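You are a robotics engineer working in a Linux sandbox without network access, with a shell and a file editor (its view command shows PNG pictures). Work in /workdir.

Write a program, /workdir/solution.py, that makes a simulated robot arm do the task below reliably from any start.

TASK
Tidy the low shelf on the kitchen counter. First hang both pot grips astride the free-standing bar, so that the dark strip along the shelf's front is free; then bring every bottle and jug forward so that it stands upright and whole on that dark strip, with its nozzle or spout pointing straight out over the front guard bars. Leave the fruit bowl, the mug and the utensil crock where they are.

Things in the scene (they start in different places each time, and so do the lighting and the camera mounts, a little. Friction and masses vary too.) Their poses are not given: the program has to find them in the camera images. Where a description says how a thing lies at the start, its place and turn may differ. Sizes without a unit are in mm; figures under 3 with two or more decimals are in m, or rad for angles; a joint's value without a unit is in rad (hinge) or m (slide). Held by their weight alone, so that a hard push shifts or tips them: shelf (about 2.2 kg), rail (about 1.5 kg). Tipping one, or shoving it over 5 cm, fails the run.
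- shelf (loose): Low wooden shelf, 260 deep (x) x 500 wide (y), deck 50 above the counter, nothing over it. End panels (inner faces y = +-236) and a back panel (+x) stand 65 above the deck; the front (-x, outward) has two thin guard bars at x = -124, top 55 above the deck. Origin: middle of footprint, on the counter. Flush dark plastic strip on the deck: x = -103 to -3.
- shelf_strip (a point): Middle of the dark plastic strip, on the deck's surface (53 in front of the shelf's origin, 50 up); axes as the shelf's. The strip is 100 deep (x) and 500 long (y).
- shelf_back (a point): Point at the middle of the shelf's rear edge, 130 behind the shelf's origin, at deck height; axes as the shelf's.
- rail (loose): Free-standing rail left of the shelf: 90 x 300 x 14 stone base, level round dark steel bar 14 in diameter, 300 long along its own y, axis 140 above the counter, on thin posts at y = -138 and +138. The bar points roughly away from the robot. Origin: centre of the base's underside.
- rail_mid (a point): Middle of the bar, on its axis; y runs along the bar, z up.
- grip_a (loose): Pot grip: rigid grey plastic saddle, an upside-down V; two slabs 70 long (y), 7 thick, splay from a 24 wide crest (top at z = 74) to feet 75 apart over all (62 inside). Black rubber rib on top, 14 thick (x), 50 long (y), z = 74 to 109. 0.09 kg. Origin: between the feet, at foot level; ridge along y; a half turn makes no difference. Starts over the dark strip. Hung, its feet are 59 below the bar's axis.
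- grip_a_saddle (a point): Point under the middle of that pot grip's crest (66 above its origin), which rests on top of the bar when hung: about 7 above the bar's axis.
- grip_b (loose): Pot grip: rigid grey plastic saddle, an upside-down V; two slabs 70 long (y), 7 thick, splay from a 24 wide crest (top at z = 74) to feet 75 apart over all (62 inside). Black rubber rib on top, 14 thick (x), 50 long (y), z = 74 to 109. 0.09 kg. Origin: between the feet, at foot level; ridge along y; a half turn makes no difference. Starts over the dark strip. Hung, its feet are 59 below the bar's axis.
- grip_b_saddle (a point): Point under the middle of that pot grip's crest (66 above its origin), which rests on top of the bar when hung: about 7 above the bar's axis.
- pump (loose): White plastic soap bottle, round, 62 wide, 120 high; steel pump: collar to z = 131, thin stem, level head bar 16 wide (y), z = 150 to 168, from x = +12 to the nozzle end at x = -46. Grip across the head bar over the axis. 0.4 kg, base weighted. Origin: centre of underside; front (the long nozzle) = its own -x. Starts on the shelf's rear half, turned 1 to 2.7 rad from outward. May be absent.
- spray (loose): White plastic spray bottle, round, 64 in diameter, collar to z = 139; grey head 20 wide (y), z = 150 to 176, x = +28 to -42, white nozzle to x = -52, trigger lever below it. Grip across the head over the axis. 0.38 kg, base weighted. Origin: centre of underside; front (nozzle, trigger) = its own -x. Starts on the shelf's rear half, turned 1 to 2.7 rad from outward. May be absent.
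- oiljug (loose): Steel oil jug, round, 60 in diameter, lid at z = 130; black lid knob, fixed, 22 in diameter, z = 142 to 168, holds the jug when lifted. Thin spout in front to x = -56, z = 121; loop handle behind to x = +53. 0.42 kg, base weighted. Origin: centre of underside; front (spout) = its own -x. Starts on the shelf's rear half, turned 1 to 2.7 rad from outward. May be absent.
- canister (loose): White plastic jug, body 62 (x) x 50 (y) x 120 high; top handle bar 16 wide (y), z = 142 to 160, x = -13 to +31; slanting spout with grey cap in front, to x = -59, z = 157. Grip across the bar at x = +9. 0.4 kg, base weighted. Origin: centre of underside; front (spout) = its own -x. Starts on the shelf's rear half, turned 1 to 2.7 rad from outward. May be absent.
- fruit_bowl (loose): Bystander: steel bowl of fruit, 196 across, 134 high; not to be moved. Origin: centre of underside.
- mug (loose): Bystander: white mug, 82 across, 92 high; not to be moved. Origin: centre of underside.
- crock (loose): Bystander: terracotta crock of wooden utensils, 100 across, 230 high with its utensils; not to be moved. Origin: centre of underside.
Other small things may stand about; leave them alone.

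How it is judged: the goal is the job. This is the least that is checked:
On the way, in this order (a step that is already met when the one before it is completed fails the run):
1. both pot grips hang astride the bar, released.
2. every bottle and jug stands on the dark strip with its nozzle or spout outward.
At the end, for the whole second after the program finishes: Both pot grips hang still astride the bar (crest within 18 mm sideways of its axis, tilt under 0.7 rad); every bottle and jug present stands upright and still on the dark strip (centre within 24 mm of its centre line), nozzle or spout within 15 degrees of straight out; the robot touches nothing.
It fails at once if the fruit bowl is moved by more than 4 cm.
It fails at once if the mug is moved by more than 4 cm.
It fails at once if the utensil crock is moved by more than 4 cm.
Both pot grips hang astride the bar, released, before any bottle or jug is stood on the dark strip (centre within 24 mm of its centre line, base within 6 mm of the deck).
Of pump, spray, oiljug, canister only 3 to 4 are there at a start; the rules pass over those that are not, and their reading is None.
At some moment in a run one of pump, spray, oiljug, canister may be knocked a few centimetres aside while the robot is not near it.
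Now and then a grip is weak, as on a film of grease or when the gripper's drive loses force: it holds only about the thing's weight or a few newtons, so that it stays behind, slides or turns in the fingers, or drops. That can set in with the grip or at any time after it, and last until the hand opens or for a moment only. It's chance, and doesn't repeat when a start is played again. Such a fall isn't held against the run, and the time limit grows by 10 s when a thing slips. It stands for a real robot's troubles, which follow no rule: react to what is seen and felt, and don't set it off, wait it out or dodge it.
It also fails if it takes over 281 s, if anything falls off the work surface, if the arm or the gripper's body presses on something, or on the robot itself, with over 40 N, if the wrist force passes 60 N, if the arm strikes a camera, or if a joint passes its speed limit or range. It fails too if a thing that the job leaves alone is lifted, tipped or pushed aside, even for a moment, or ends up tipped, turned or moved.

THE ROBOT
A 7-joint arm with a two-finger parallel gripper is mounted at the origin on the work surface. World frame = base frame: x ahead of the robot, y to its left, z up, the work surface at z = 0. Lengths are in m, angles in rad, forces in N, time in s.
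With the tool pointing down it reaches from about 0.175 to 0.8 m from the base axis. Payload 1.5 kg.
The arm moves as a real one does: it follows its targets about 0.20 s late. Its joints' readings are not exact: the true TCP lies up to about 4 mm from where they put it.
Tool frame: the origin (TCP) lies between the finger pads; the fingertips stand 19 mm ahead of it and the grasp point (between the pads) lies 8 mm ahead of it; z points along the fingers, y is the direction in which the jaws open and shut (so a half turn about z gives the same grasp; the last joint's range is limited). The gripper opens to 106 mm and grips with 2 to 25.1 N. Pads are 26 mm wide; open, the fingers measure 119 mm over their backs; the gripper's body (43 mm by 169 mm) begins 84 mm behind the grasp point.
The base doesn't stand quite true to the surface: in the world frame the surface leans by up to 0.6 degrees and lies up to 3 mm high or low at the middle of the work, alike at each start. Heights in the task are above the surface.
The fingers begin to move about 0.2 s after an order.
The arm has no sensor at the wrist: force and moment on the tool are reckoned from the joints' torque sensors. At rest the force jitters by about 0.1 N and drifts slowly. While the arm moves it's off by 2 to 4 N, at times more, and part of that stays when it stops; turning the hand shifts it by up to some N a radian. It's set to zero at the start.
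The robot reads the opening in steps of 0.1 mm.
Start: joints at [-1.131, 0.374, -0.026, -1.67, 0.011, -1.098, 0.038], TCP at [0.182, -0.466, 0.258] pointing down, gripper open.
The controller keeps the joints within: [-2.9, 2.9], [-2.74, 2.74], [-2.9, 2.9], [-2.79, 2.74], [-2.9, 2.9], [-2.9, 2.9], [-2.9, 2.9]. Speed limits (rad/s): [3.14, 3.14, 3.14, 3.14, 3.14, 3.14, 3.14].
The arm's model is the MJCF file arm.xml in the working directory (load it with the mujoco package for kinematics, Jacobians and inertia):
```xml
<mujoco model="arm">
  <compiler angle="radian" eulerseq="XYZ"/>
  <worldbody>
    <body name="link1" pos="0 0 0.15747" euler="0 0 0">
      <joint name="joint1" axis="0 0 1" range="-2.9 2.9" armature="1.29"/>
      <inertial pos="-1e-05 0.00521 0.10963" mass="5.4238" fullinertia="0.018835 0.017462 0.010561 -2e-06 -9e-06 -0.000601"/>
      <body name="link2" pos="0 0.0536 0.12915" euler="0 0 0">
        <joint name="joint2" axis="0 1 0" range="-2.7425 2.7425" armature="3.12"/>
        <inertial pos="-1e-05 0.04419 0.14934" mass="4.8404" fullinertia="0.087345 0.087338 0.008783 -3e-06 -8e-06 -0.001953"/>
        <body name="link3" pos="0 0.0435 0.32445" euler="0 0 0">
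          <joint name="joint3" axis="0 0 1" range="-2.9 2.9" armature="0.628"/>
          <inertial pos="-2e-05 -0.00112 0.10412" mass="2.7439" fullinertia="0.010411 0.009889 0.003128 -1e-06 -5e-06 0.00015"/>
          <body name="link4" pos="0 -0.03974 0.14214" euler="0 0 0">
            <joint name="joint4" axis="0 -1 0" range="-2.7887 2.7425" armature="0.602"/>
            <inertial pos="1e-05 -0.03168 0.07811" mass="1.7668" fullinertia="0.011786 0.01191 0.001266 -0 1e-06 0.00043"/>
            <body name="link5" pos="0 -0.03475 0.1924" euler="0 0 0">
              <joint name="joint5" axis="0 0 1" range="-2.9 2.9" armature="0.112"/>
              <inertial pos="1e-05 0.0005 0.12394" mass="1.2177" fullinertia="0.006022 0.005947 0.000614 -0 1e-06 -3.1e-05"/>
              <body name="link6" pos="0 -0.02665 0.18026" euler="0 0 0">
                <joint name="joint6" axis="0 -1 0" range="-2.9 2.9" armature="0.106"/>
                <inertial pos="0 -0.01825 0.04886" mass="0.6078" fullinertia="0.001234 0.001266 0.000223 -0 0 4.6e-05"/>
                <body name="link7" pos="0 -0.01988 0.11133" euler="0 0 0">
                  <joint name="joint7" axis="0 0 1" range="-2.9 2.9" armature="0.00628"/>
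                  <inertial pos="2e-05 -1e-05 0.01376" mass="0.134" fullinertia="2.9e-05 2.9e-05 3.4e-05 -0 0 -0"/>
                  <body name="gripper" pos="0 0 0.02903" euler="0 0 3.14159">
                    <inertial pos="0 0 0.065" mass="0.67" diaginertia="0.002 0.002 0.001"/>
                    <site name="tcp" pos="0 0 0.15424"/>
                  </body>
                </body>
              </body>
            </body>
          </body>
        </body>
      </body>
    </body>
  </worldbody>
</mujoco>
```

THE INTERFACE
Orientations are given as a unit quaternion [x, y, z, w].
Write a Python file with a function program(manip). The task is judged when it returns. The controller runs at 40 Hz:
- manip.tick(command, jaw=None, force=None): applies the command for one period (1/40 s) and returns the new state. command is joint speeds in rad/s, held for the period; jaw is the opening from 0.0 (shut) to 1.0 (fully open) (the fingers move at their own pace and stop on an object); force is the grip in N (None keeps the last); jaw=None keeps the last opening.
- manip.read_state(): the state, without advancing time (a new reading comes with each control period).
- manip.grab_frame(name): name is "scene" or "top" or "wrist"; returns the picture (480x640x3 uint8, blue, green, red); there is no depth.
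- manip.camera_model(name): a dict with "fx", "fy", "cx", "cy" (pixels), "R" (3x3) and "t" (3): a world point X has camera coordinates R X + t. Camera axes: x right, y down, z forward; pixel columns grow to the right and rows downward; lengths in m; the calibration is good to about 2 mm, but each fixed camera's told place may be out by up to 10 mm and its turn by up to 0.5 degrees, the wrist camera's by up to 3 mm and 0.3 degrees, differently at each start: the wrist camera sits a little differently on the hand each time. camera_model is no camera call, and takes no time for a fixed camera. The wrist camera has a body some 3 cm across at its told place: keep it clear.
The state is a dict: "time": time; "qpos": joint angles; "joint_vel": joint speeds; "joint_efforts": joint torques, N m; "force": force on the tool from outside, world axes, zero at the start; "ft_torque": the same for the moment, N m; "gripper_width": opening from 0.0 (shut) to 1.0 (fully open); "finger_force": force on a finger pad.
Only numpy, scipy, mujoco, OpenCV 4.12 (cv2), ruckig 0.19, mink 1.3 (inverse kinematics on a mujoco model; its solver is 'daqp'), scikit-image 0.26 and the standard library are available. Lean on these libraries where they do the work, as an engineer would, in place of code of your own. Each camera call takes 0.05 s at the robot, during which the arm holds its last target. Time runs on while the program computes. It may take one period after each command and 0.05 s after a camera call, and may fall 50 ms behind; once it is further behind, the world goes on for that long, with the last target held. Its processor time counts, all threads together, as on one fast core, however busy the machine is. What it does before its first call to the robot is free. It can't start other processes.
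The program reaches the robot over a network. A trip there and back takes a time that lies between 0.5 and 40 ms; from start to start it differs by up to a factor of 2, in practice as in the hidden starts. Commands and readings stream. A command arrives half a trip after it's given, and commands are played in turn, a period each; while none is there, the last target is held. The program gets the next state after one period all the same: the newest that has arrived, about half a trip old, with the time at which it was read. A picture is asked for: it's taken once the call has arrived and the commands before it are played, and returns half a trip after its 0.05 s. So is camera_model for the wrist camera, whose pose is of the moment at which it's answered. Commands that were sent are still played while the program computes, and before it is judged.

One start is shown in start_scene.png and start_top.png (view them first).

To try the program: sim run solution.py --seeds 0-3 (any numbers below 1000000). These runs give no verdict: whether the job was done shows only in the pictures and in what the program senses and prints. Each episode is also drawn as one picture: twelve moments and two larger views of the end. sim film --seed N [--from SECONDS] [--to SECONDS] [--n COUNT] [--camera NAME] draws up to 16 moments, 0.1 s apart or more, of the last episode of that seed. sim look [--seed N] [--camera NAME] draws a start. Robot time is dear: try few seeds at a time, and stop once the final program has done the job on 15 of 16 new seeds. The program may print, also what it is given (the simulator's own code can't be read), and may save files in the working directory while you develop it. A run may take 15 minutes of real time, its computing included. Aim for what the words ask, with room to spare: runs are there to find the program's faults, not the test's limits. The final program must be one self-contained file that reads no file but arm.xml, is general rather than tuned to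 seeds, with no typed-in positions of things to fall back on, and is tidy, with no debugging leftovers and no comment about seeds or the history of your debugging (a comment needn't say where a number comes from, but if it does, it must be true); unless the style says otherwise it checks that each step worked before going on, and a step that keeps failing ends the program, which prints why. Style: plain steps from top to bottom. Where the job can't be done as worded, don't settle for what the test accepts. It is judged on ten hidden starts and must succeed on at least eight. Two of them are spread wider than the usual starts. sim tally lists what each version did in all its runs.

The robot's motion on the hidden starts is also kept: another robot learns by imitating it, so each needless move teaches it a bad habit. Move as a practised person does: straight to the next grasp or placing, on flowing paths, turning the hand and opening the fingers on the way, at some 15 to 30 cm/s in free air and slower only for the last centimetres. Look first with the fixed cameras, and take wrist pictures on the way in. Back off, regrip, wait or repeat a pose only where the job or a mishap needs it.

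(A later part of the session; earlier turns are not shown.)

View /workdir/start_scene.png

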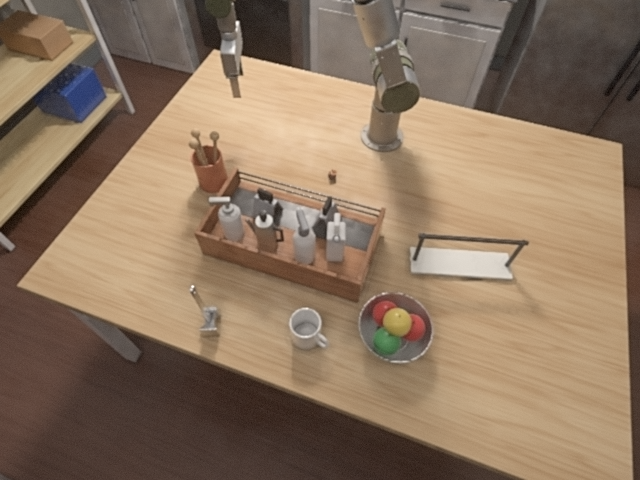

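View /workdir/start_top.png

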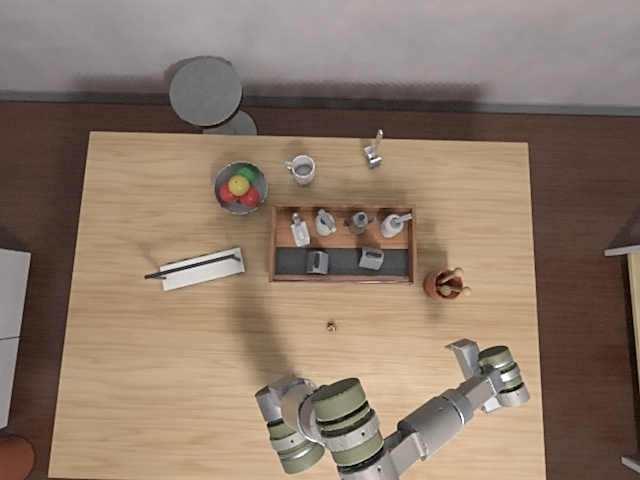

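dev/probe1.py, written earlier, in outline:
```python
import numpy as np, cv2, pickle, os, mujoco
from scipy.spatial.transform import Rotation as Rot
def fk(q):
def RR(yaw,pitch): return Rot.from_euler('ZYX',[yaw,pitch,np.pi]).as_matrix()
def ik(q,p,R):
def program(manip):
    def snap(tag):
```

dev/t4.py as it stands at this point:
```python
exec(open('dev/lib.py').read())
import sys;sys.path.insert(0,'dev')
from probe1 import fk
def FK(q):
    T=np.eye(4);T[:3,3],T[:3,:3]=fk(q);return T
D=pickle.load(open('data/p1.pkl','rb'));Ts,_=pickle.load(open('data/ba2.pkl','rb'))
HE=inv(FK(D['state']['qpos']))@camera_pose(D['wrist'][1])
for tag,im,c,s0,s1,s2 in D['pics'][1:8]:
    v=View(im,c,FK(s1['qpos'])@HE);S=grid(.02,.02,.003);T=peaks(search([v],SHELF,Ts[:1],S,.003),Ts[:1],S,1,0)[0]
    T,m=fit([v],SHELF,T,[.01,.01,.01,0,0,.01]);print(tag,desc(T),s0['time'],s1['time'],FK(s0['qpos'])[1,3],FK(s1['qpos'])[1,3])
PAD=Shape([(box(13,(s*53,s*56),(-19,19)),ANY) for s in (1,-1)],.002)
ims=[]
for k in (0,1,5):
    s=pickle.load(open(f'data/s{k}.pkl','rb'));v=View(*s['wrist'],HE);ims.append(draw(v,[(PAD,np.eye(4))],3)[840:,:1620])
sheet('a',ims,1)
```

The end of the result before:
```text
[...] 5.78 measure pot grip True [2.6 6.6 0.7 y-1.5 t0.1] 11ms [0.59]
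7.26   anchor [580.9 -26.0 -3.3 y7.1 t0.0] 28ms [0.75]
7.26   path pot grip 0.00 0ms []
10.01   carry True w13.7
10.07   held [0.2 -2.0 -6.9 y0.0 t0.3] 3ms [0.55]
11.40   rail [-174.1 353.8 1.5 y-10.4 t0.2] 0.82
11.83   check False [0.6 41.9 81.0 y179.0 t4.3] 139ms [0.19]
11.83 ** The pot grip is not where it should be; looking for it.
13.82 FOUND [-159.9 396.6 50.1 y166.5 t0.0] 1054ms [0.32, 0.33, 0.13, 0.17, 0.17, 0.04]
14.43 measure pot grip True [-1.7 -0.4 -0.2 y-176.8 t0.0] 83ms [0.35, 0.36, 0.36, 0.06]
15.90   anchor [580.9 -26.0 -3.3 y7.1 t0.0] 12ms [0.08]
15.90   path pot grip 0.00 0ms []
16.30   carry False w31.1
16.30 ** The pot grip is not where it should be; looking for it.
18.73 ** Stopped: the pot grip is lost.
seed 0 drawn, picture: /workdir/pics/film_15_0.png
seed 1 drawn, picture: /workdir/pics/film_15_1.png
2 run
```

```bash
cd /workdir; cat > dev/rec.py <<'E'
exec(open('dev/lib.py').read())
exec(open('solution.py').read())
SH={'shelf':SHELF,'rail':RAIL,'pot grip':POT_GRIP,**BOTTLES}
def load(s): return pickle.load(open(f'data/run{s}.pkl','rb'))
def mkview(R,v):
    V=View(v['im'],R['models'][v['n']],v['cam']);V.masked=v['mask'];V.hand=v['hand'];V.image=v['im'];return V
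def after(R,i): return R['views'][i+1]['things'] if i+1<len(R['views']) else R['end']
import sys;sys.path.insert(0,'dev')
from probe1 import fk
E
cat > dev/show.py <<'E'
exec(open('dev/rec.py').read())
R=load(sys.argv[1]);t0,t1=(map(float,sys.argv[2:4]) if len(sys.argv)>2 else (0,999));cams=sys.argv[4] if len(sys.argv)>4 else 'wrist';ims=[]
for i,v in enumerate(R['views']):
    if v['n'] in cams and t0<=v['t']<=t1:
        im=draw(mkview(R,v),[(SH[n],T) for n,T in after(R,i)],1);cv2.drawContours(im,cv2.findContours(v['mask'],1,1)[0],-1,(255,255,0));cv2.putText(im,'%.2f'%v['t'],(5,20),0,.7,(255,255,255),2);ims.append(im)
sheet('a',ims[:12],3)
E
cat > dev/trace.py <<'E'
exec(open('dev/rec.py').read())
R=load(sys.argv[1]);t0,t1=map(float,sys.argv[2:4])
for n,o,s in [l for l in R['log'] if t0<=l[2]['time']<=t1][::int(sys.argv[4])]: print('%.3f'%s['time'],(n[:3]*1000).round(1),n[3:].round(2),(fk(s['qpos'])[0]*1000).round(1),'o%.0f w%.1f ff%.1f'%(o*1000,s['gripper_width']*106,s['finger_force']),s['force'].round(1))
E
python dev/show.py 0; python dev/trace.py 0 3.6 11.4 3
```

View /workdir/pics/a.png

```text
3.608 [ 379.  -303.9  299.5] [-0.77  0.    0.  ] [ 338.9 -338.   305. ] o44 w44.0 ff0.0 [-4.3 -1.1 -2.3]
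3.683 [ 392.8 -292.6  297.1] [-0.76  0.    0.  ] [ 354.  -325.5  304.9] o44 w44.0 ff0.0 [-4.4 -0.2 -0.7]
3.758 [ 403.1 -284.2  291.7] [-0.76  0.    0.  ] [ 369.1 -313.3  304.4] o44 w44.0 ff0.0 [-4.1 -0.3 -0.7]
3.833 [ 408.6 -279.6  284.3] [-0.76  0.    0.  ] [ 382.7 -301.7  302.3] o44 w44.0 ff0.0 [-4.  -0.9  0.3]
3.908 [ 410.1 -278.3  278. ] [-0.76  0.    0.  ] [ 393.9 -292.3  298.2] o44 w44.0 ff0.0 [-3.8 -0.2 -0.1]
4.042 [ 410.4 -278.2  275.2] [-0.76  0.    0.  ] [ 405.6 -283.4  289.1] o44 w44.0 ff0.0 [-4.4  0.8  0.6]
4.117 [ 411.  -277.7  273.2] [-0.75  0.    0.  ] [ 407.6 -281.1  284.6] o44 w44.0 ff0.0 [-3.9  0.2  0.5]
4.192 [ 412.6 -276.5  268.2] [-0.75  0.    0.  ] [ 408.9 -280.2  281.7] o44 w44.0 ff0.0 [-4.1  0.7  0.7]
4.267 [ 414.6 -275.   259.4] [-0.74  0.    0.  ] [ 410.  -279.7  278.6] o44 w44.0 ff0.0 [-3.4  0.1  1. ]
4.342 [ 416.  -274.   247.2] [-0.71  0.    0.  ] [ 411.7 -278.7  273.6] o44 w44.0 ff0.0 [-4.5  0.1  0. ]
4.417 [ 416.2 -273.9  233. ] [-0.68  0.    0.  ] [ 413.5 -277.4  265.9] o44 w44.0 ff0.0 [-4.5  0.5  0.1]
4.492 [ 416.2 -273.9  218.2] [-0.67  0.    0.  ] [ 414.8 -276.4  255.3] o44 w44.0 ff0.0 [-3.3  0.1  1.6]
4.567 [ 416.2 -273.9  203.2] [-0.67  0.    0.  ] [ 415.6 -275.9  243.1] o44 w44.0 ff0.0 [-3.6  0.   1.2]
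4.642 [ 416.2 -273.9  188.8] [-0.67  0.    0.  ] [ 416.1 -275.7  229.5] o44 w44.0 ff0.0 [-4.6 -0.3  0.7]
4.717 [ 416.2 -273.9  177.2] [-0.67  0.    0.  ] [ 416.4 -275.6  215.3] o44 w44.0 ff0.0 [-4.   0.2  1.6]
4.792 [ 416.2 -273.9  169.6] [-0.67  0.    0.  ] [ 416.4 -275.4  201.5] o44 w44.0 ff0.0 [-4.7  0.1  0.1]
4.867 [ 416.2 -273.9  165.8] [-0.67  0.    0.  ] [ 416.3 -275.3  189.6] o44 w44.0 ff0.0 [-4.3 -0.6  0.2]
4.942 [ 416.2 -273.9  164.1] [-0.67  0.    0.  ] [ 416.2 -275.2  180.5] o44 w44.0 ff0.0 [-4.3  0.7 -0.2]
5.017 [ 416.2 -273.9  161.6] [-0.67  0.    0.  ] [ 416.3 -275.2  174.7] o44 w44.0 ff0.0 [-4.8  0.2 -0.2]
5.092 [ 416.2 -273.9  159. ] [-0.67  0.    0.  ] [ 416.7 -275.3  171. ] o44 w44.0 ff0.0 [-4.4  0.   0.6]
5.167 [ 416.2 -273.9  157.3] [-0.67  0.    0.  ] [ 416.7 -275.3  167.9] o44 w44.0 ff0.0 [-4.9 -0.7  1. ]
5.242 [ 416.2 -273.9  157.1] [-0.67  0.    0.  ] [ 416.6 -275.3  165.1] o44 w44.0 ff0.0 [-4.6 -0.5  1.1]
5.317 [ 416.2 -273.9  157.1] [-0.67  0.    0.  ] [ 416.5 -275.2  163.1] o44 w44.0 ff0.0 [-4.2 -0.3  0.6]
5.392 [ 416.2 -273.9  157.1] [-0.67  0.    0.  ] [ 416.5 -275.2  162.1] o44 w44.0 ff0.0 [-4.4 -0.   1. ]
5.467 [ 416.2 -273.9  157.1] [-0.67  0.    0.  ] [ 416.6 -275.3  161.5] o0 w44.0 ff0.0 [-4.5 -0.2  1.1]
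5.542 [ 416.2 -273.9  157.1] [-0.67  0.    0.  ] [ 416.5 -275.3  161.2] o0 w44.0 ff0.0 [-4.3 -0.4  0.9]
5.617 [ 416.2 -273.9  157.1] [-0.67  0.    0.  ] [ 416.5 -275.3  161.1] o0 w44.0 ff0.0 [-4.5 -0.3  1.1]
5.692 [ 416.2 -273.9  157.1] [-0.67  0.    0.  ] [ 416.5 -275.3  160.9] o0 w40.4 ff0.0 [-4.4 -0.5  0.9]
5.767 [ 416.2 -273.9  157.1] [-0.67  0.    0.  ] [ 416.5 -275.2  160.9] o0 w26.8 ff0.0 [-4.3 -0.4  0.9]
5.842 [ 416.2 -273.9  157.1] [-0.67  0.    0.  ] [ 416.5 -275.3  160.9] o0 w13.9 ff25.0 [-4.1 -0.7  0.7]
5.917 [ 416.2 -273.9  157.1] [-0.67  0.    0.  ] [ 416.5 -275.2  160.8] o0 w13.9 ff24.9 [-4.  -0.4  0.9]
5.992 [ 416.2 -273.9  158.1] [-0.67  0.    0.  ] [ 416.5 -275.2  160.8] o0 w13.9 ff24.9 [-4.1 -0.3  1. ]
6.067 [ 416.2 -273.9  162.2] [-0.67  0.    0.  ] [ 416.5 -275.2  160.8] o0 w13.9 ff24.9 [-4.1 -0.3  1. ]
6.142 [ 416.2 -273.9  170.3] [-0.67  0.    0.  ] [ 415.8 -274.7  160.9] o0 w13.9 ff24.9 [-3.3 -0.8 -0.7]
6.217 [ 416.2 -273.9  182.4] [-0.67  0.    0.  ] [ 414.1 -273.6  163.5] o0 w13.9 ff24.9 [-3.4 -0.9 -3. ]
6.292 [ 416.2 -273.9  198.3] [-0.67  0.    0.  ] [ 415.1 -274.3  170.9] o0 w13.9 ff24.9 [-3.7  0.  -3.6]
6.367 [ 416.2 -273.9  217.5] [-0.67  0.    0.  ] [ 415.6 -274.4  181.6] o0 w13.9 ff24.9 [-3.3  0.3 -3.5]
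6.442 [ 416.2 -272.8  237.7] [-0.67  0.    0.  ] [ 415.6 -274.6  195.2] o0 w13.9 ff24.9 [-4.   0.2 -3.5]
6.517 [ 416.3 -266.9  257. ] [-0.67  0.    0.  ] [ 415.7 -274.6  211.7] o0 w13.9 ff24.9 [-4.4 -0.3 -3.3]
6.592 [ 416.7 -254.   272.3] [-0.67  0.    0.  ] [ 415.8 -273.4  229.8] o0 w13.9 ff24.9 [-4.2 -0.4 -2.9]
6.667 [ 417.1 -235.7  280.7] [-0.67  0.    0.  ] [ 415.8 -268.6  247.7] o0 w13.9 ff24.9 [-3.8 -0.3 -2.5]
6.742 [ 417.6 -215.7  283.2] [-0.68  0.    0.  ] [ 416.3 -258.6  263.1] o0 w13.9 ff24.9 [-4.7 -1.2 -2. ]
6.817 [ 418.1 -195.6  283.2] [-0.69  0.    0.  ] [ 417.3 -244.2  274.4] o0 w13.9 ff24.9 [-5.3 -1.3 -2.3]
6.892 [ 418.6 -175.5  283.2] [-0.71  0.    0.  ] [ 418.6 -227.3  281.5] o0 w13.9 ff24.9 [-4.1 -1.  -0.4]
6.967 [ 419.1 -155.4  283.2] [-0.72  0.    0.  ] [ 418.8 -208.4  284.6] o0 w13.9 ff24.9 [-4.6 -1.7 -1.4]
7.042 [ 419.6 -135.5  283.2] [-0.75  0.    0.  ] [ 419.1 -188.9  286.4] o0 w13.9 ff24.9 [-4.  -2.1 -1.6]
7.117 [ 420.1 -115.6  283.2] [-0.77  0.    0.  ] [ 419.4 -169.1  287.3] o0 w13.9 ff24.9 [-4.1 -0.3 -1. ]
7.192 [420.6 -95.8 283.2] [-0.8  0.   0. ] [ 420.  -149.4  287.7] o0 w13.9 ff24.9 [-3.2 -0.4 -1.7]
7.267 [421.1 -76.1 283.2] [-0.83  0.    0.  ] [ 420.6 -129.6  288. ] o0 w13.9 ff24.9 [-2.9 -0.4 -1.5]
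7.342 [421.6 -56.4 283.2] [-0.86  0.    0.  ] [ 421.1 -109.8  288.1] o0 w13.9 ff24.9 [-3.1 -2.1 -1.7]
7.417 [422.1 -36.8 283.2] [-0.9  0.   0. ] [421.6 -90.1 288.1] o0 w13.9 ff24.9 [-3.5 -1.9 -1.6]
7.492 [422.6 -17.3 283.2] [-0.93  0.    0.  ] [422.2 -70.5 288.1] o0 w13.9 ff24.9 [-2.4 -0.6 -0.9]
7.567 [423.1   2.2 283.2] [-0.97  0.    0.  ] [422.7 -50.9 288.1] o0 w13.9 ff24.9 [-2.2 -0.4 -1.4]
7.642 [423.6  21.7 283.2] [-1.01  0.    0.  ] [423.3 -31.4 288.1] o0 w13.9 ff24.9 [-1.8 -0.6 -1.9]
7.717 [424.   41.2 283.2] [-1.04  0.    0.  ] [423.8 -11.9 288.1] o0 w13.9 ff24.9 [-1.7 -0.6 -2.2]
7.792 [424.5  60.7 283.2] [-1.08  0.    0.  ] [424.    7.5 288.1] o0 w13.9 ff24.9 [-1.2  0.  -1.5]
7.867 [425.   80.2 283.2] [-1.12  0.    0.  ] [423.8  26.8 287.9] o0 w13.9 ff24.9 [-1.1 -0.9 -0.7]
7.942 [425.5  99.7 283.2] [-1.15  0.    0.  ] [424.6  46.3 288. ] o0 w13.9 ff24.9 [-1.6 -1.4 -1.8]
8.017 [426.  119.2 283.2] [-1.19  0.    0.  ] [425.1  65.7 288. ] o0 w13.9 ff24.9 [-1.1 -1.1 -1. ]
8.092 [426.5 138.8 283.2] [-1.22  0.    0.  ] [425.6  85.1 288. ] o0 w13.9 ff24.9 [-0.6 -0.1 -1. ]
8.167 [427.  158.5 283.2] [-1.25  0.    0.  ] [426.2 104.6 288.1] o0 w13.9 ff24.9 [-1.1 -1.3 -1.3]
8.242 [427.5 178.2 283.2] [-1.28  0.    0.  ] [426.8 124.1 288.1] o0 w13.9 ff24.9 [-1.2 -1.9 -0.8]
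8.317 [428.  198.  283.2] [-1.31  0.    0.  ] [427.3 143.6 288.1] o0 w13.9 ff24.9 [-0.7 -1.5 -0.4]
8.392 [428.5 217.8 283.2] [-1.34  0.    0.  ] [427.9 163.3 288.1] o0 w13.9 ff24.9 [-0.8 -1.2 -1. ]
8.467 [429.  237.8 283.2] [-1.36  0.    0.  ] [428.5 183.  288.1] o0 w13.9 ff24.9 [ 0.6 -1.7 -1.5]
8.542 [429.5 257.8 283.2] [-1.38  0.    0.  ] [429.  202.8 288.2] o0 w13.9 ff24.9 [ 0.5 -0.5 -1.4]
8.617 [430.  277.9 283.2] [-1.4  0.   0. ] [429.6 222.7 288.2] o0 w13.9 ff24.9 [ 0.5 -2.6 -1.9]
8.692 [430.5 298.  283.2] [-1.41  0.    0.  ] [430.2 242.7 288.2] o0 w13.9 ff24.9 [ 0.3 -1.7 -1.3]
8.767 [431.  318.2 283.2] [-1.42  0.    0.  ] [430.7 262.7 288.2] o0 w13.9 ff24.9 [ 1.6 -1.7 -1.9]
8.842 [431.5 338.5 283.2] [-1.42  0.    0.  ] [431.3 282.9 288.2] o0 w13.9 ff24.9 [ 0.6 -1.1 -1.2]
8.917 [432.  358.7 283.2] [-1.42  0.    0.  ] [431.8 303.1 288.2] o0 w13.9 ff24.9 [ 0.7 -1.9 -0.8]
8.992 [432.5 378.1 283.2] [-1.42  0.    0.  ] [432.4 323.3 288.2] o0 w13.9 ff24.9 [ 0.7 -2.3 -0.4]
9.067 [432.9 394.5 283.2] [-1.42  0.    0.  ] [432.9 343.5 288.1] o0 w13.9 ff24.9 [-0.1 -2.9 -1. ]
9.142 [433.2 407.  283.2] [-1.42  0.    0.  ] [433.3 362.8 287.9] o0 w13.9 ff24.9 [ 1.3 -1.3 -1.3]
9.217 [433.4 415.5 283.2] [-1.42  0.    0.  ] [433.4 379.9 287.6] o0 w13.9 ff24.9 [ 0.6 -1.6 -1. ]
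9.358 [433.3 419.9 282.9] [-1.42  0.    0.  ] [433.2 402.9 286.9] o0 w13.9 ff24.9 [ 2.2 -0.1 -1.4]
9.433 [432.  419.8 280.7] [-1.42  0.    0.  ] [433.6 409.2 287.1] o0 w13.9 ff24.9 [ 0.5 -1.4 -1.5]
9.508 [429.8 417.4 274.8] [-1.42  0.    0.  ] [433.6 413.8 286.7] o0 w13.9 ff24.9 [ 1.9 -1.4 -1.8]
9.583 [428.1 415.8 264.4] [-1.42  0.    0.  ] [432.6 415.6 284.9] o0 w13.9 ff24.9 [ 0.9 -1.7 -0.6]
9.658 [428.  415.7 250.4] [-1.42  0.    0.  ] [432.4 416.2 281.1] o0 w13.9 ff24.9 [ 1.2 -1.6  0.9]
9.733 [428.  415.7 235.5] [-1.42  0.    0.  ] [431.1 415.8 272.7] o0 w13.9 ff24.9 [ 1.6 -1.1  0.6]
9.808 [428.  415.7 221.9] [-1.42  0.    0.  ] [430.2 415.4 260.8] o0 w13.9 ff24.9 [ 1.5 -1.   1.1]
9.883 [428.  415.7 211.8] [-1.42  0.    0.  ] [430.  415.1 247.9] o0 w13.9 ff24.9 [ 0.8 -0.8  0.9]
9.958 [428.  415.7 205.6] [-1.42  0.    0.  ] [429.6 415.  235.3] o0 w13.9 ff24.9 [ 0.6 -1.4  0.8]
10.033 [428.  415.7 203.2] [-1.42  0.    0.  ] [429.4 414.7 224.5] o0 w13.9 ff24.9 [-0.1  0.1 -0.7]
10.108 [428.  415.7 202. ] [-1.42  0.    0.  ] [429.3 414.7 216.9] o0 w13.9 ff24.9 [0.8 0.6 0.8]
10.183 [428.  415.7 199.5] [-1.42  0.    0.  ] [429.4 414.9 212.3] o0 w13.9 ff24.9 [1.5 0.4 0.4]
10.258 [428.  415.7 196.9] [-1.42  0.    0.  ] [429.7 415.2 209.3] o0 w13.9 ff24.9 [ 1.2 -0.3  0.4]
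10.333 [428.  415.7 195.1] [-1.42  0.    0.  ] [429.6 415.4 206.4] o0 w13.9 ff24.9 [ 1.6 -0.4  0.6]
10.408 [428.  415.7 194.9] [-1.42  0.    0.  ] [429.3 415.4 203.6] o0 w13.9 ff24.9 [1.3 0.  0.6]
10.483 [428.  415.7 194.9] [-1.42  0.    0.  ] [429.2 415.3 201.5] o0 w13.9 ff24.9 [1.5 0.5 0.2]
10.558 [428.  415.7 194.9] [-1.42  0.    0.  ] [429.3 415.4 200.5] o0 w13.9 ff24.9 [1.1 0.4 0.4]
10.633 [428.  415.7 194.9] [-1.42  0.    0.  ] [429.3 415.4 200.1] o44 w13.9 ff24.9 [1.3 0.2 0.6]
10.917 [428.  415.7 194.9] [-1.42  0.    0.  ] [429.5 415.5 199.8] o44 w27.6 ff0.0 [1.2 0.4 1.4]
10.992 [428.  415.7 194.9] [-1.42  0.    0.  ] [429.5 415.5 199.6] o44 w40.1 ff0.0 [1.2 0.5 1. ]
11.125 [428.  415.7 195.1] [-1.42  0.    0.  ] [429.5 415.4 199.6] o44 w43.8 ff0.0 [1.1 0.3 1. ]
11.200 [428.  415.7 196.9] [-1.42  0.    0.  ] [429.3 415.3 199.4] o44 w44.0 ff0.0 [1.1 0.4 0.7]
11.275 [428.  415.7 202.4] [-1.42  0.    0.  ] [429.3 415.4 199.5] o44 w44.0 ff0.0 [0.9 0.4 0.6]
11.350 [428.  415.7 211.8] [-1.42  0.    0.  ] [428.3 414.3 199.8] o44 w44.0 ff0.0 [ 0.7  0.8 -0.8]
```

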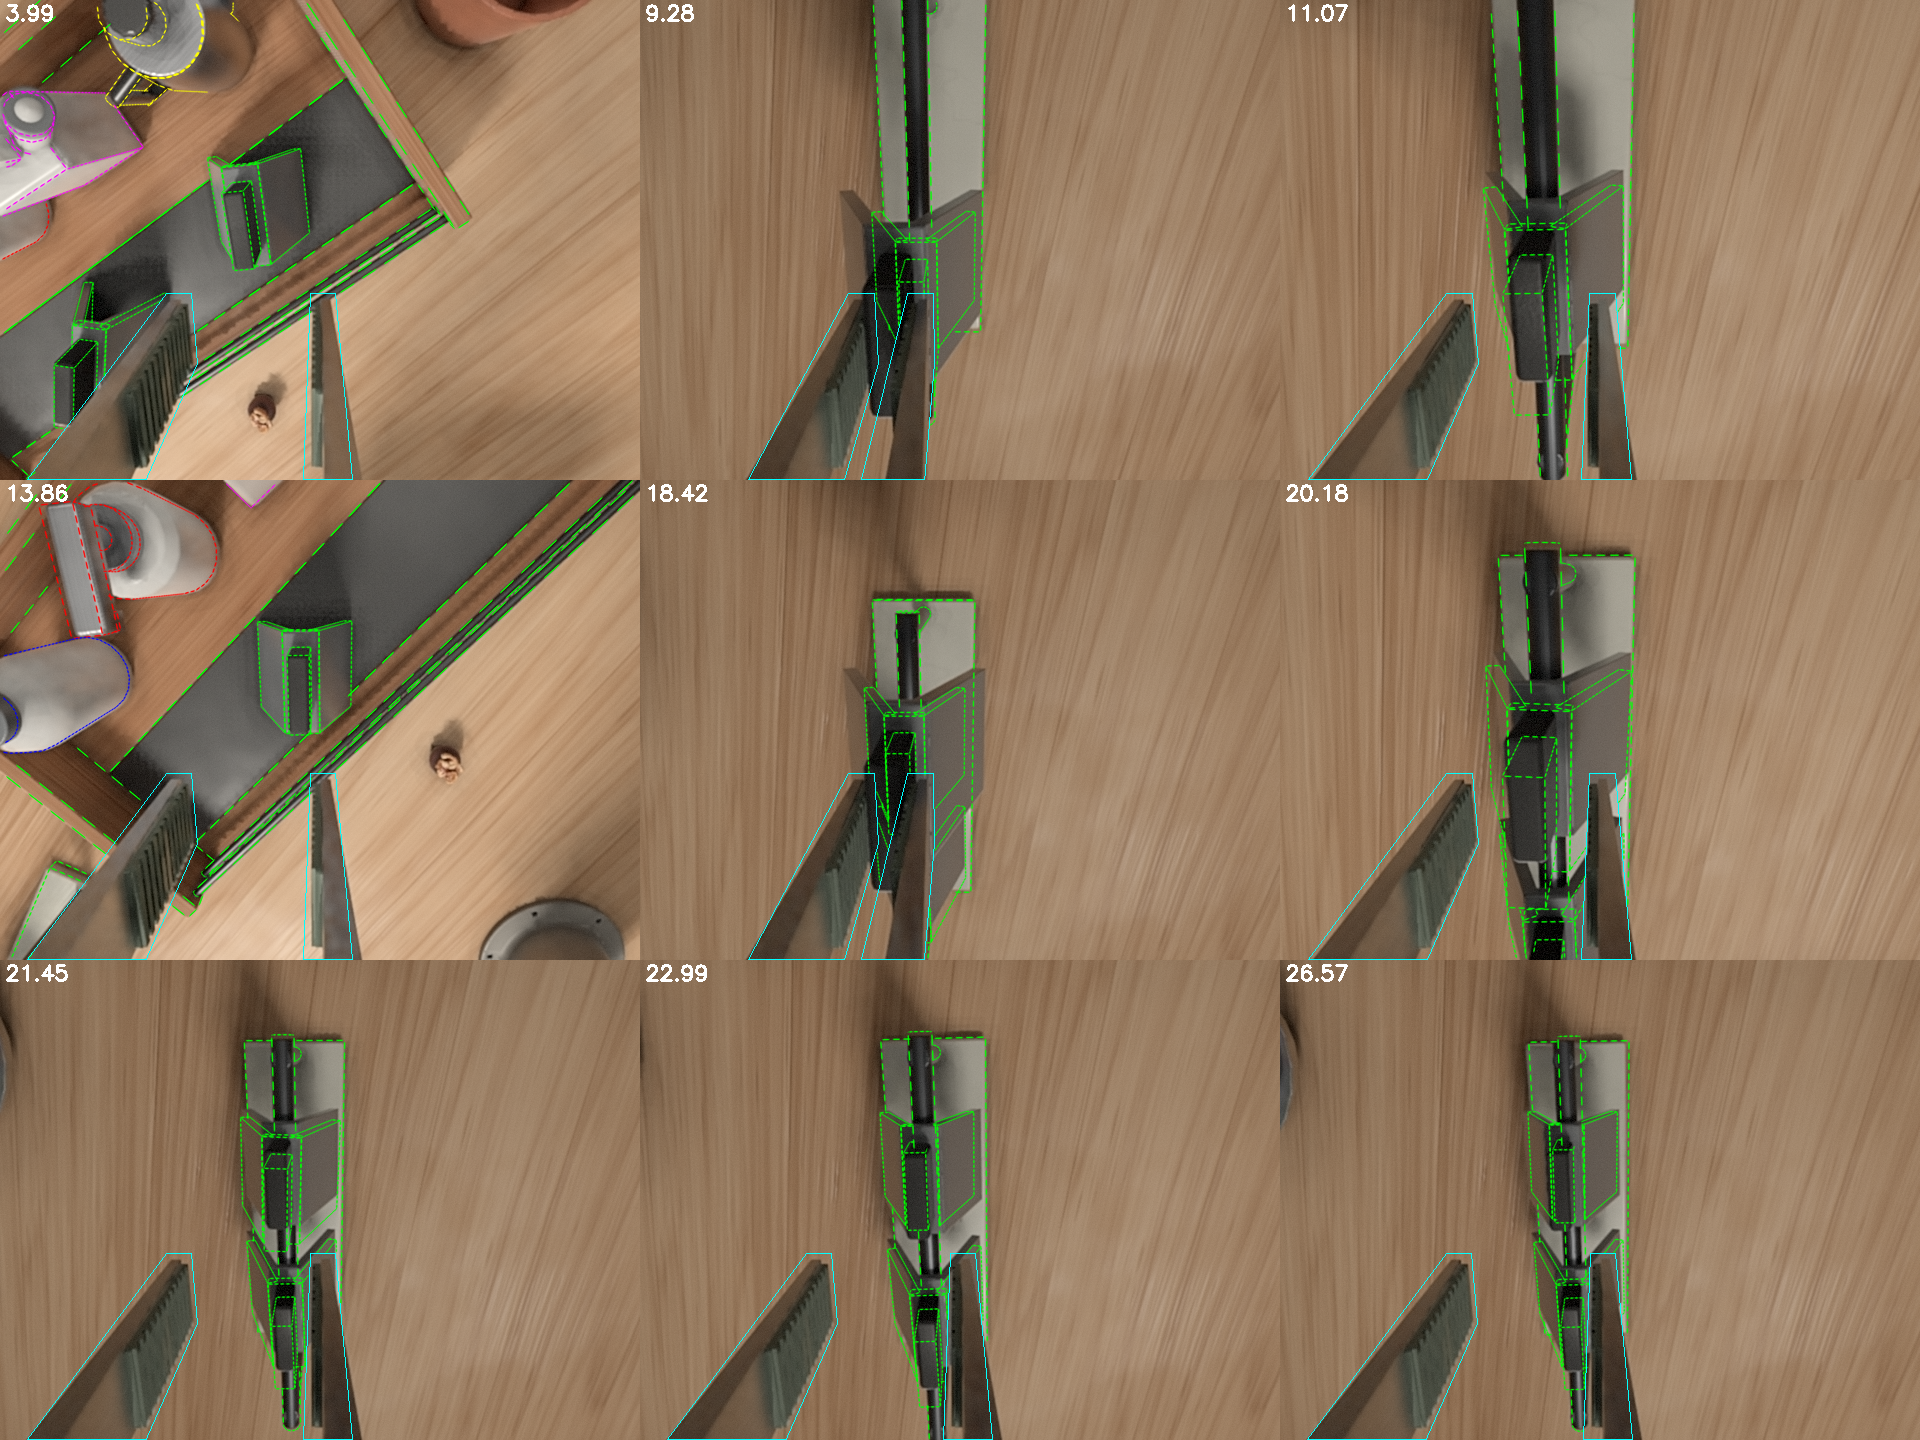

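```bash
cd /workdir; cat > dev/t7.py <<'E'
exec(open('dev/rec.py').read())
print(fk([-1.131, 0.374, -0.026, -1.67, 0.011, -1.098, 0.038])[0])
for s in (0,1):
    L=load(s)['log'];print(L[0][0],L[0][2]['qpos'])
    for a,b in zip(L[:-1],L[1:]):
        if a[2]['finger_force']<5<=b[2]['finger_force'] or b[2]['finger_force']<5<=a[2]['finger_force']: print(b[0],(fk(b[2]['qpos'])[0]-b[0][:3])*1000,fk(b[2]['qpos'])[1][:2,2])
E
python dev/t7.py; python dev/trace.py 1 0 4.4 2
```

```text
[ 0.1821 -0.4656  0.2573]
[ 0.1829 -0.4651  0.2539 -1.1979  0.      0.    ] [-1.1307  0.3808 -0.0253 -1.6696  0.0127 -1.0984  0.0378]
[ 0.4162 -0.2739  0.1571 -0.6665  0.      0.    ] [ 0.3344 -1.4195  3.7696] [ 0.0053 -0.0058]
[ 0.428   0.4157  0.1949 -1.4226  0.      0.    ] [ 1.3639 -0.1973  4.708 ] [0.0071 0.004 ]
[ 0.4181 -0.1057  0.1599 -0.9208  0.      0.    ] [ 0.7466 -0.9808  3.1975] [ 0.007  -0.0029]
[ 0.4449  0.3154  0.1968 -1.4239  0.      0.    ] [ 1.3987 -0.3165  4.3906] [0.0078 0.0032]
[ 0.4497  0.3154  0.1575 -1.4351  0.      0.    ] [-1.2832 -0.7607  3.8295] [0.0007 0.0006]
[ 0.4497  0.3154  0.1575 -1.4351  0.      0.    ] [-0.0523 -0.3692  3.8087] [0.0043 0.0025]
[ 0.1829 -0.4651  0.2539 -1.1978  0.      0.    ] [-1.1307  0.3808 -0.0253 -1.6696  0.0128 -1.0984  0.0378]
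[ 0.5266 -0.0614  0.1585 -1.4176  0.      0.    ] [ 0.7678 -1.1477  4.034 ] [ 0.0067 -0.0029]
[ 0.3679  0.3467  0.1961 -1.6301  0.      0.    ] [ 1.2882 -0.1512  4.0131] [0.0069 0.0041]
[ 0.3752  0.3482  0.1547 -1.6259  0.      0.    ] [-1.0059  0.6665  3.2673] [0.0026 0.0038]
[ 0.3752  0.3482  0.1547 -1.6259  0.      0.    ] [ 0.759  -0.4141  3.2572] [0.0054 0.0031]
3.192 [ 182.9 -465.1  253.9] [-1.2  0.   0. ] [ 183.  -465.1  253.9] o44 w106.0 ff0.0 [-0.2  0.3  0.2]
3.242 [ 182.9 -465.1  254.3] [-1.2  0.   0. ] [ 183.  -465.1  253.9] o44 w106.0 ff0.0 [-0.4  0.7 -0.1]
3.292 [ 183.  -465.1  255.8] [-1.2  0.   0. ] [ 183.2 -466.   254.4] o44 w106.0 ff0.0 [-0.1  0.4 -0.2]
3.342 [ 183. -465.  259.] [-1.2  0.   0. ] [ 183.1 -466.   255.4] o44 w106.0 ff0.0 [-0.8  0.8 -0.6]
3.392 [ 183.2 -464.8  264. ] [-1.2  0.   0. ] [ 182.9 -465.9  256.7] o44 w105.2 ff0.0 [-0.6  0.8 -0.7]
3.442 [ 183.9 -464.   270.6] [-1.2  0.   0. ] [ 182.8 -465.9  258.6] o44 w98.5 ff0.0 [-0.4  0.4 -0.6]
3.492 [ 185.4 -462.2  278.7] [-1.2  0.   0. ] [ 182.2 -464.7  261. ] o44 w88.8 ff0.0 [ 0.2  0.7 -2. ]
3.542 [ 188.4 -458.6  287.7] [-1.2  0.   0. ] [ 182.1 -463.8  264.9] o44 w78.2 ff0.0 [ 0.5  1.3 -3.1]
3.592 [ 193.8 -452.2  296.2] [-1.2  0.   0. ] [ 182.6 -463.5  270.6] o44 w67.2 ff0.0 [ 0.9  1.3 -2.7]
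3.642 [ 201.3 -443.3  302. ] [-1.2  0.   0. ] [ 183.6 -462.2  277.7] o44 w56.2 ff0.0 [ 0.3 -0.2 -2.7]
3.692 [ 209.8 -433.2  304.6] [-1.21  0.    0.  ] [ 186.2 -459.3  285.1] o44 w48.3 ff0.0 [-1.  -0.4 -2.5]
3.742 [ 218.4 -422.9  305. ] [-1.21  0.    0.  ] [ 190.7 -454.5  292.1] o44 w45.5 ff0.0 [-0.6  0.1 -1.7]
3.792 [ 227.1 -412.5  305. ] [-1.21  0.    0.  ] [ 197.2 -447.9  298. ] o44 w44.6 ff0.0 [-1.2  1.  -1.5]
3.842 [ 235.8 -402.2  305. ] [-1.22  0.    0.  ] [ 204.8 -440.9  302.8] o44 w44.1 ff0.0 [-1.2  0.  -0.6]
3.892 [ 244.4 -391.9  305. ] [-1.22  0.    0.  ] [ 212.4 -432.1  305.7] o44 w44.1 ff0.0 [-1.2 -0.3  1.1]
3.942 [ 253.1 -381.6  305. ] [-1.23  0.    0.  ] [ 220.5 -422.6  307.3] o44 w44.0 ff0.0 [-0.3 -0.5  0.4]
3.992 [ 261.8 -371.2  305. ] [-1.23  0.    0.  ] [ 228.7 -412.8  308.4] o44 w44.0 ff0.0 [-1.8 -0.8 -0.1]
4.042 [ 270.4 -360.9  305. ] [-1.24  0.    0.  ] [ 237.1 -402.6  309.2] o44 w44.0 ff0.0 [-1.1  0.4 -0.6]
4.092 [ 279.1 -350.6  305. ] [-1.24  0.    0.  ] [ 245.6 -392.5  309.6] o44 w44.0 ff0.0 [-0.5  0.2 -1.6]
4.142 [ 287.8 -340.3  305. ] [-1.25  0.    0.  ] [ 254.1 -382.4  309.9] o44 w44.0 ff0.0 [-0.6  0.  -0.2]
4.192 [ 296.4 -330.   305. ] [-1.26  0.    0.  ] [ 262.8 -372.2  310.2] o44 w44.0 ff0.0 [-0.7 -1.2 -0.3]
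4.242 [ 305.1 -319.7  305. ] [-1.26  0.    0.  ] [ 271.4 -361.9  310.2] o44 w44.0 ff0.0 [-0.7 -0.5 -0.5]
4.292 [ 313.8 -309.4  305. ] [-1.27  0.    0.  ] [ 280.1 -351.7  310.3] o44 w44.0 ff0.0 [-1.4  0.4  0.4]
4.342 [ 322.4 -299.1  305. ] [-1.28  0.    0.  ] [ 288.8 -341.4  310.4] o44 w44.0 ff0.0 [-2.1  0.  -0.5]
4.392 [ 331.1 -288.8  305. ] [-1.28  0.    0.  ] [ 297.4 -331.1  310.4] o44 w44.0 ff0.0 [-1.7 -0.6 -0.6]
```

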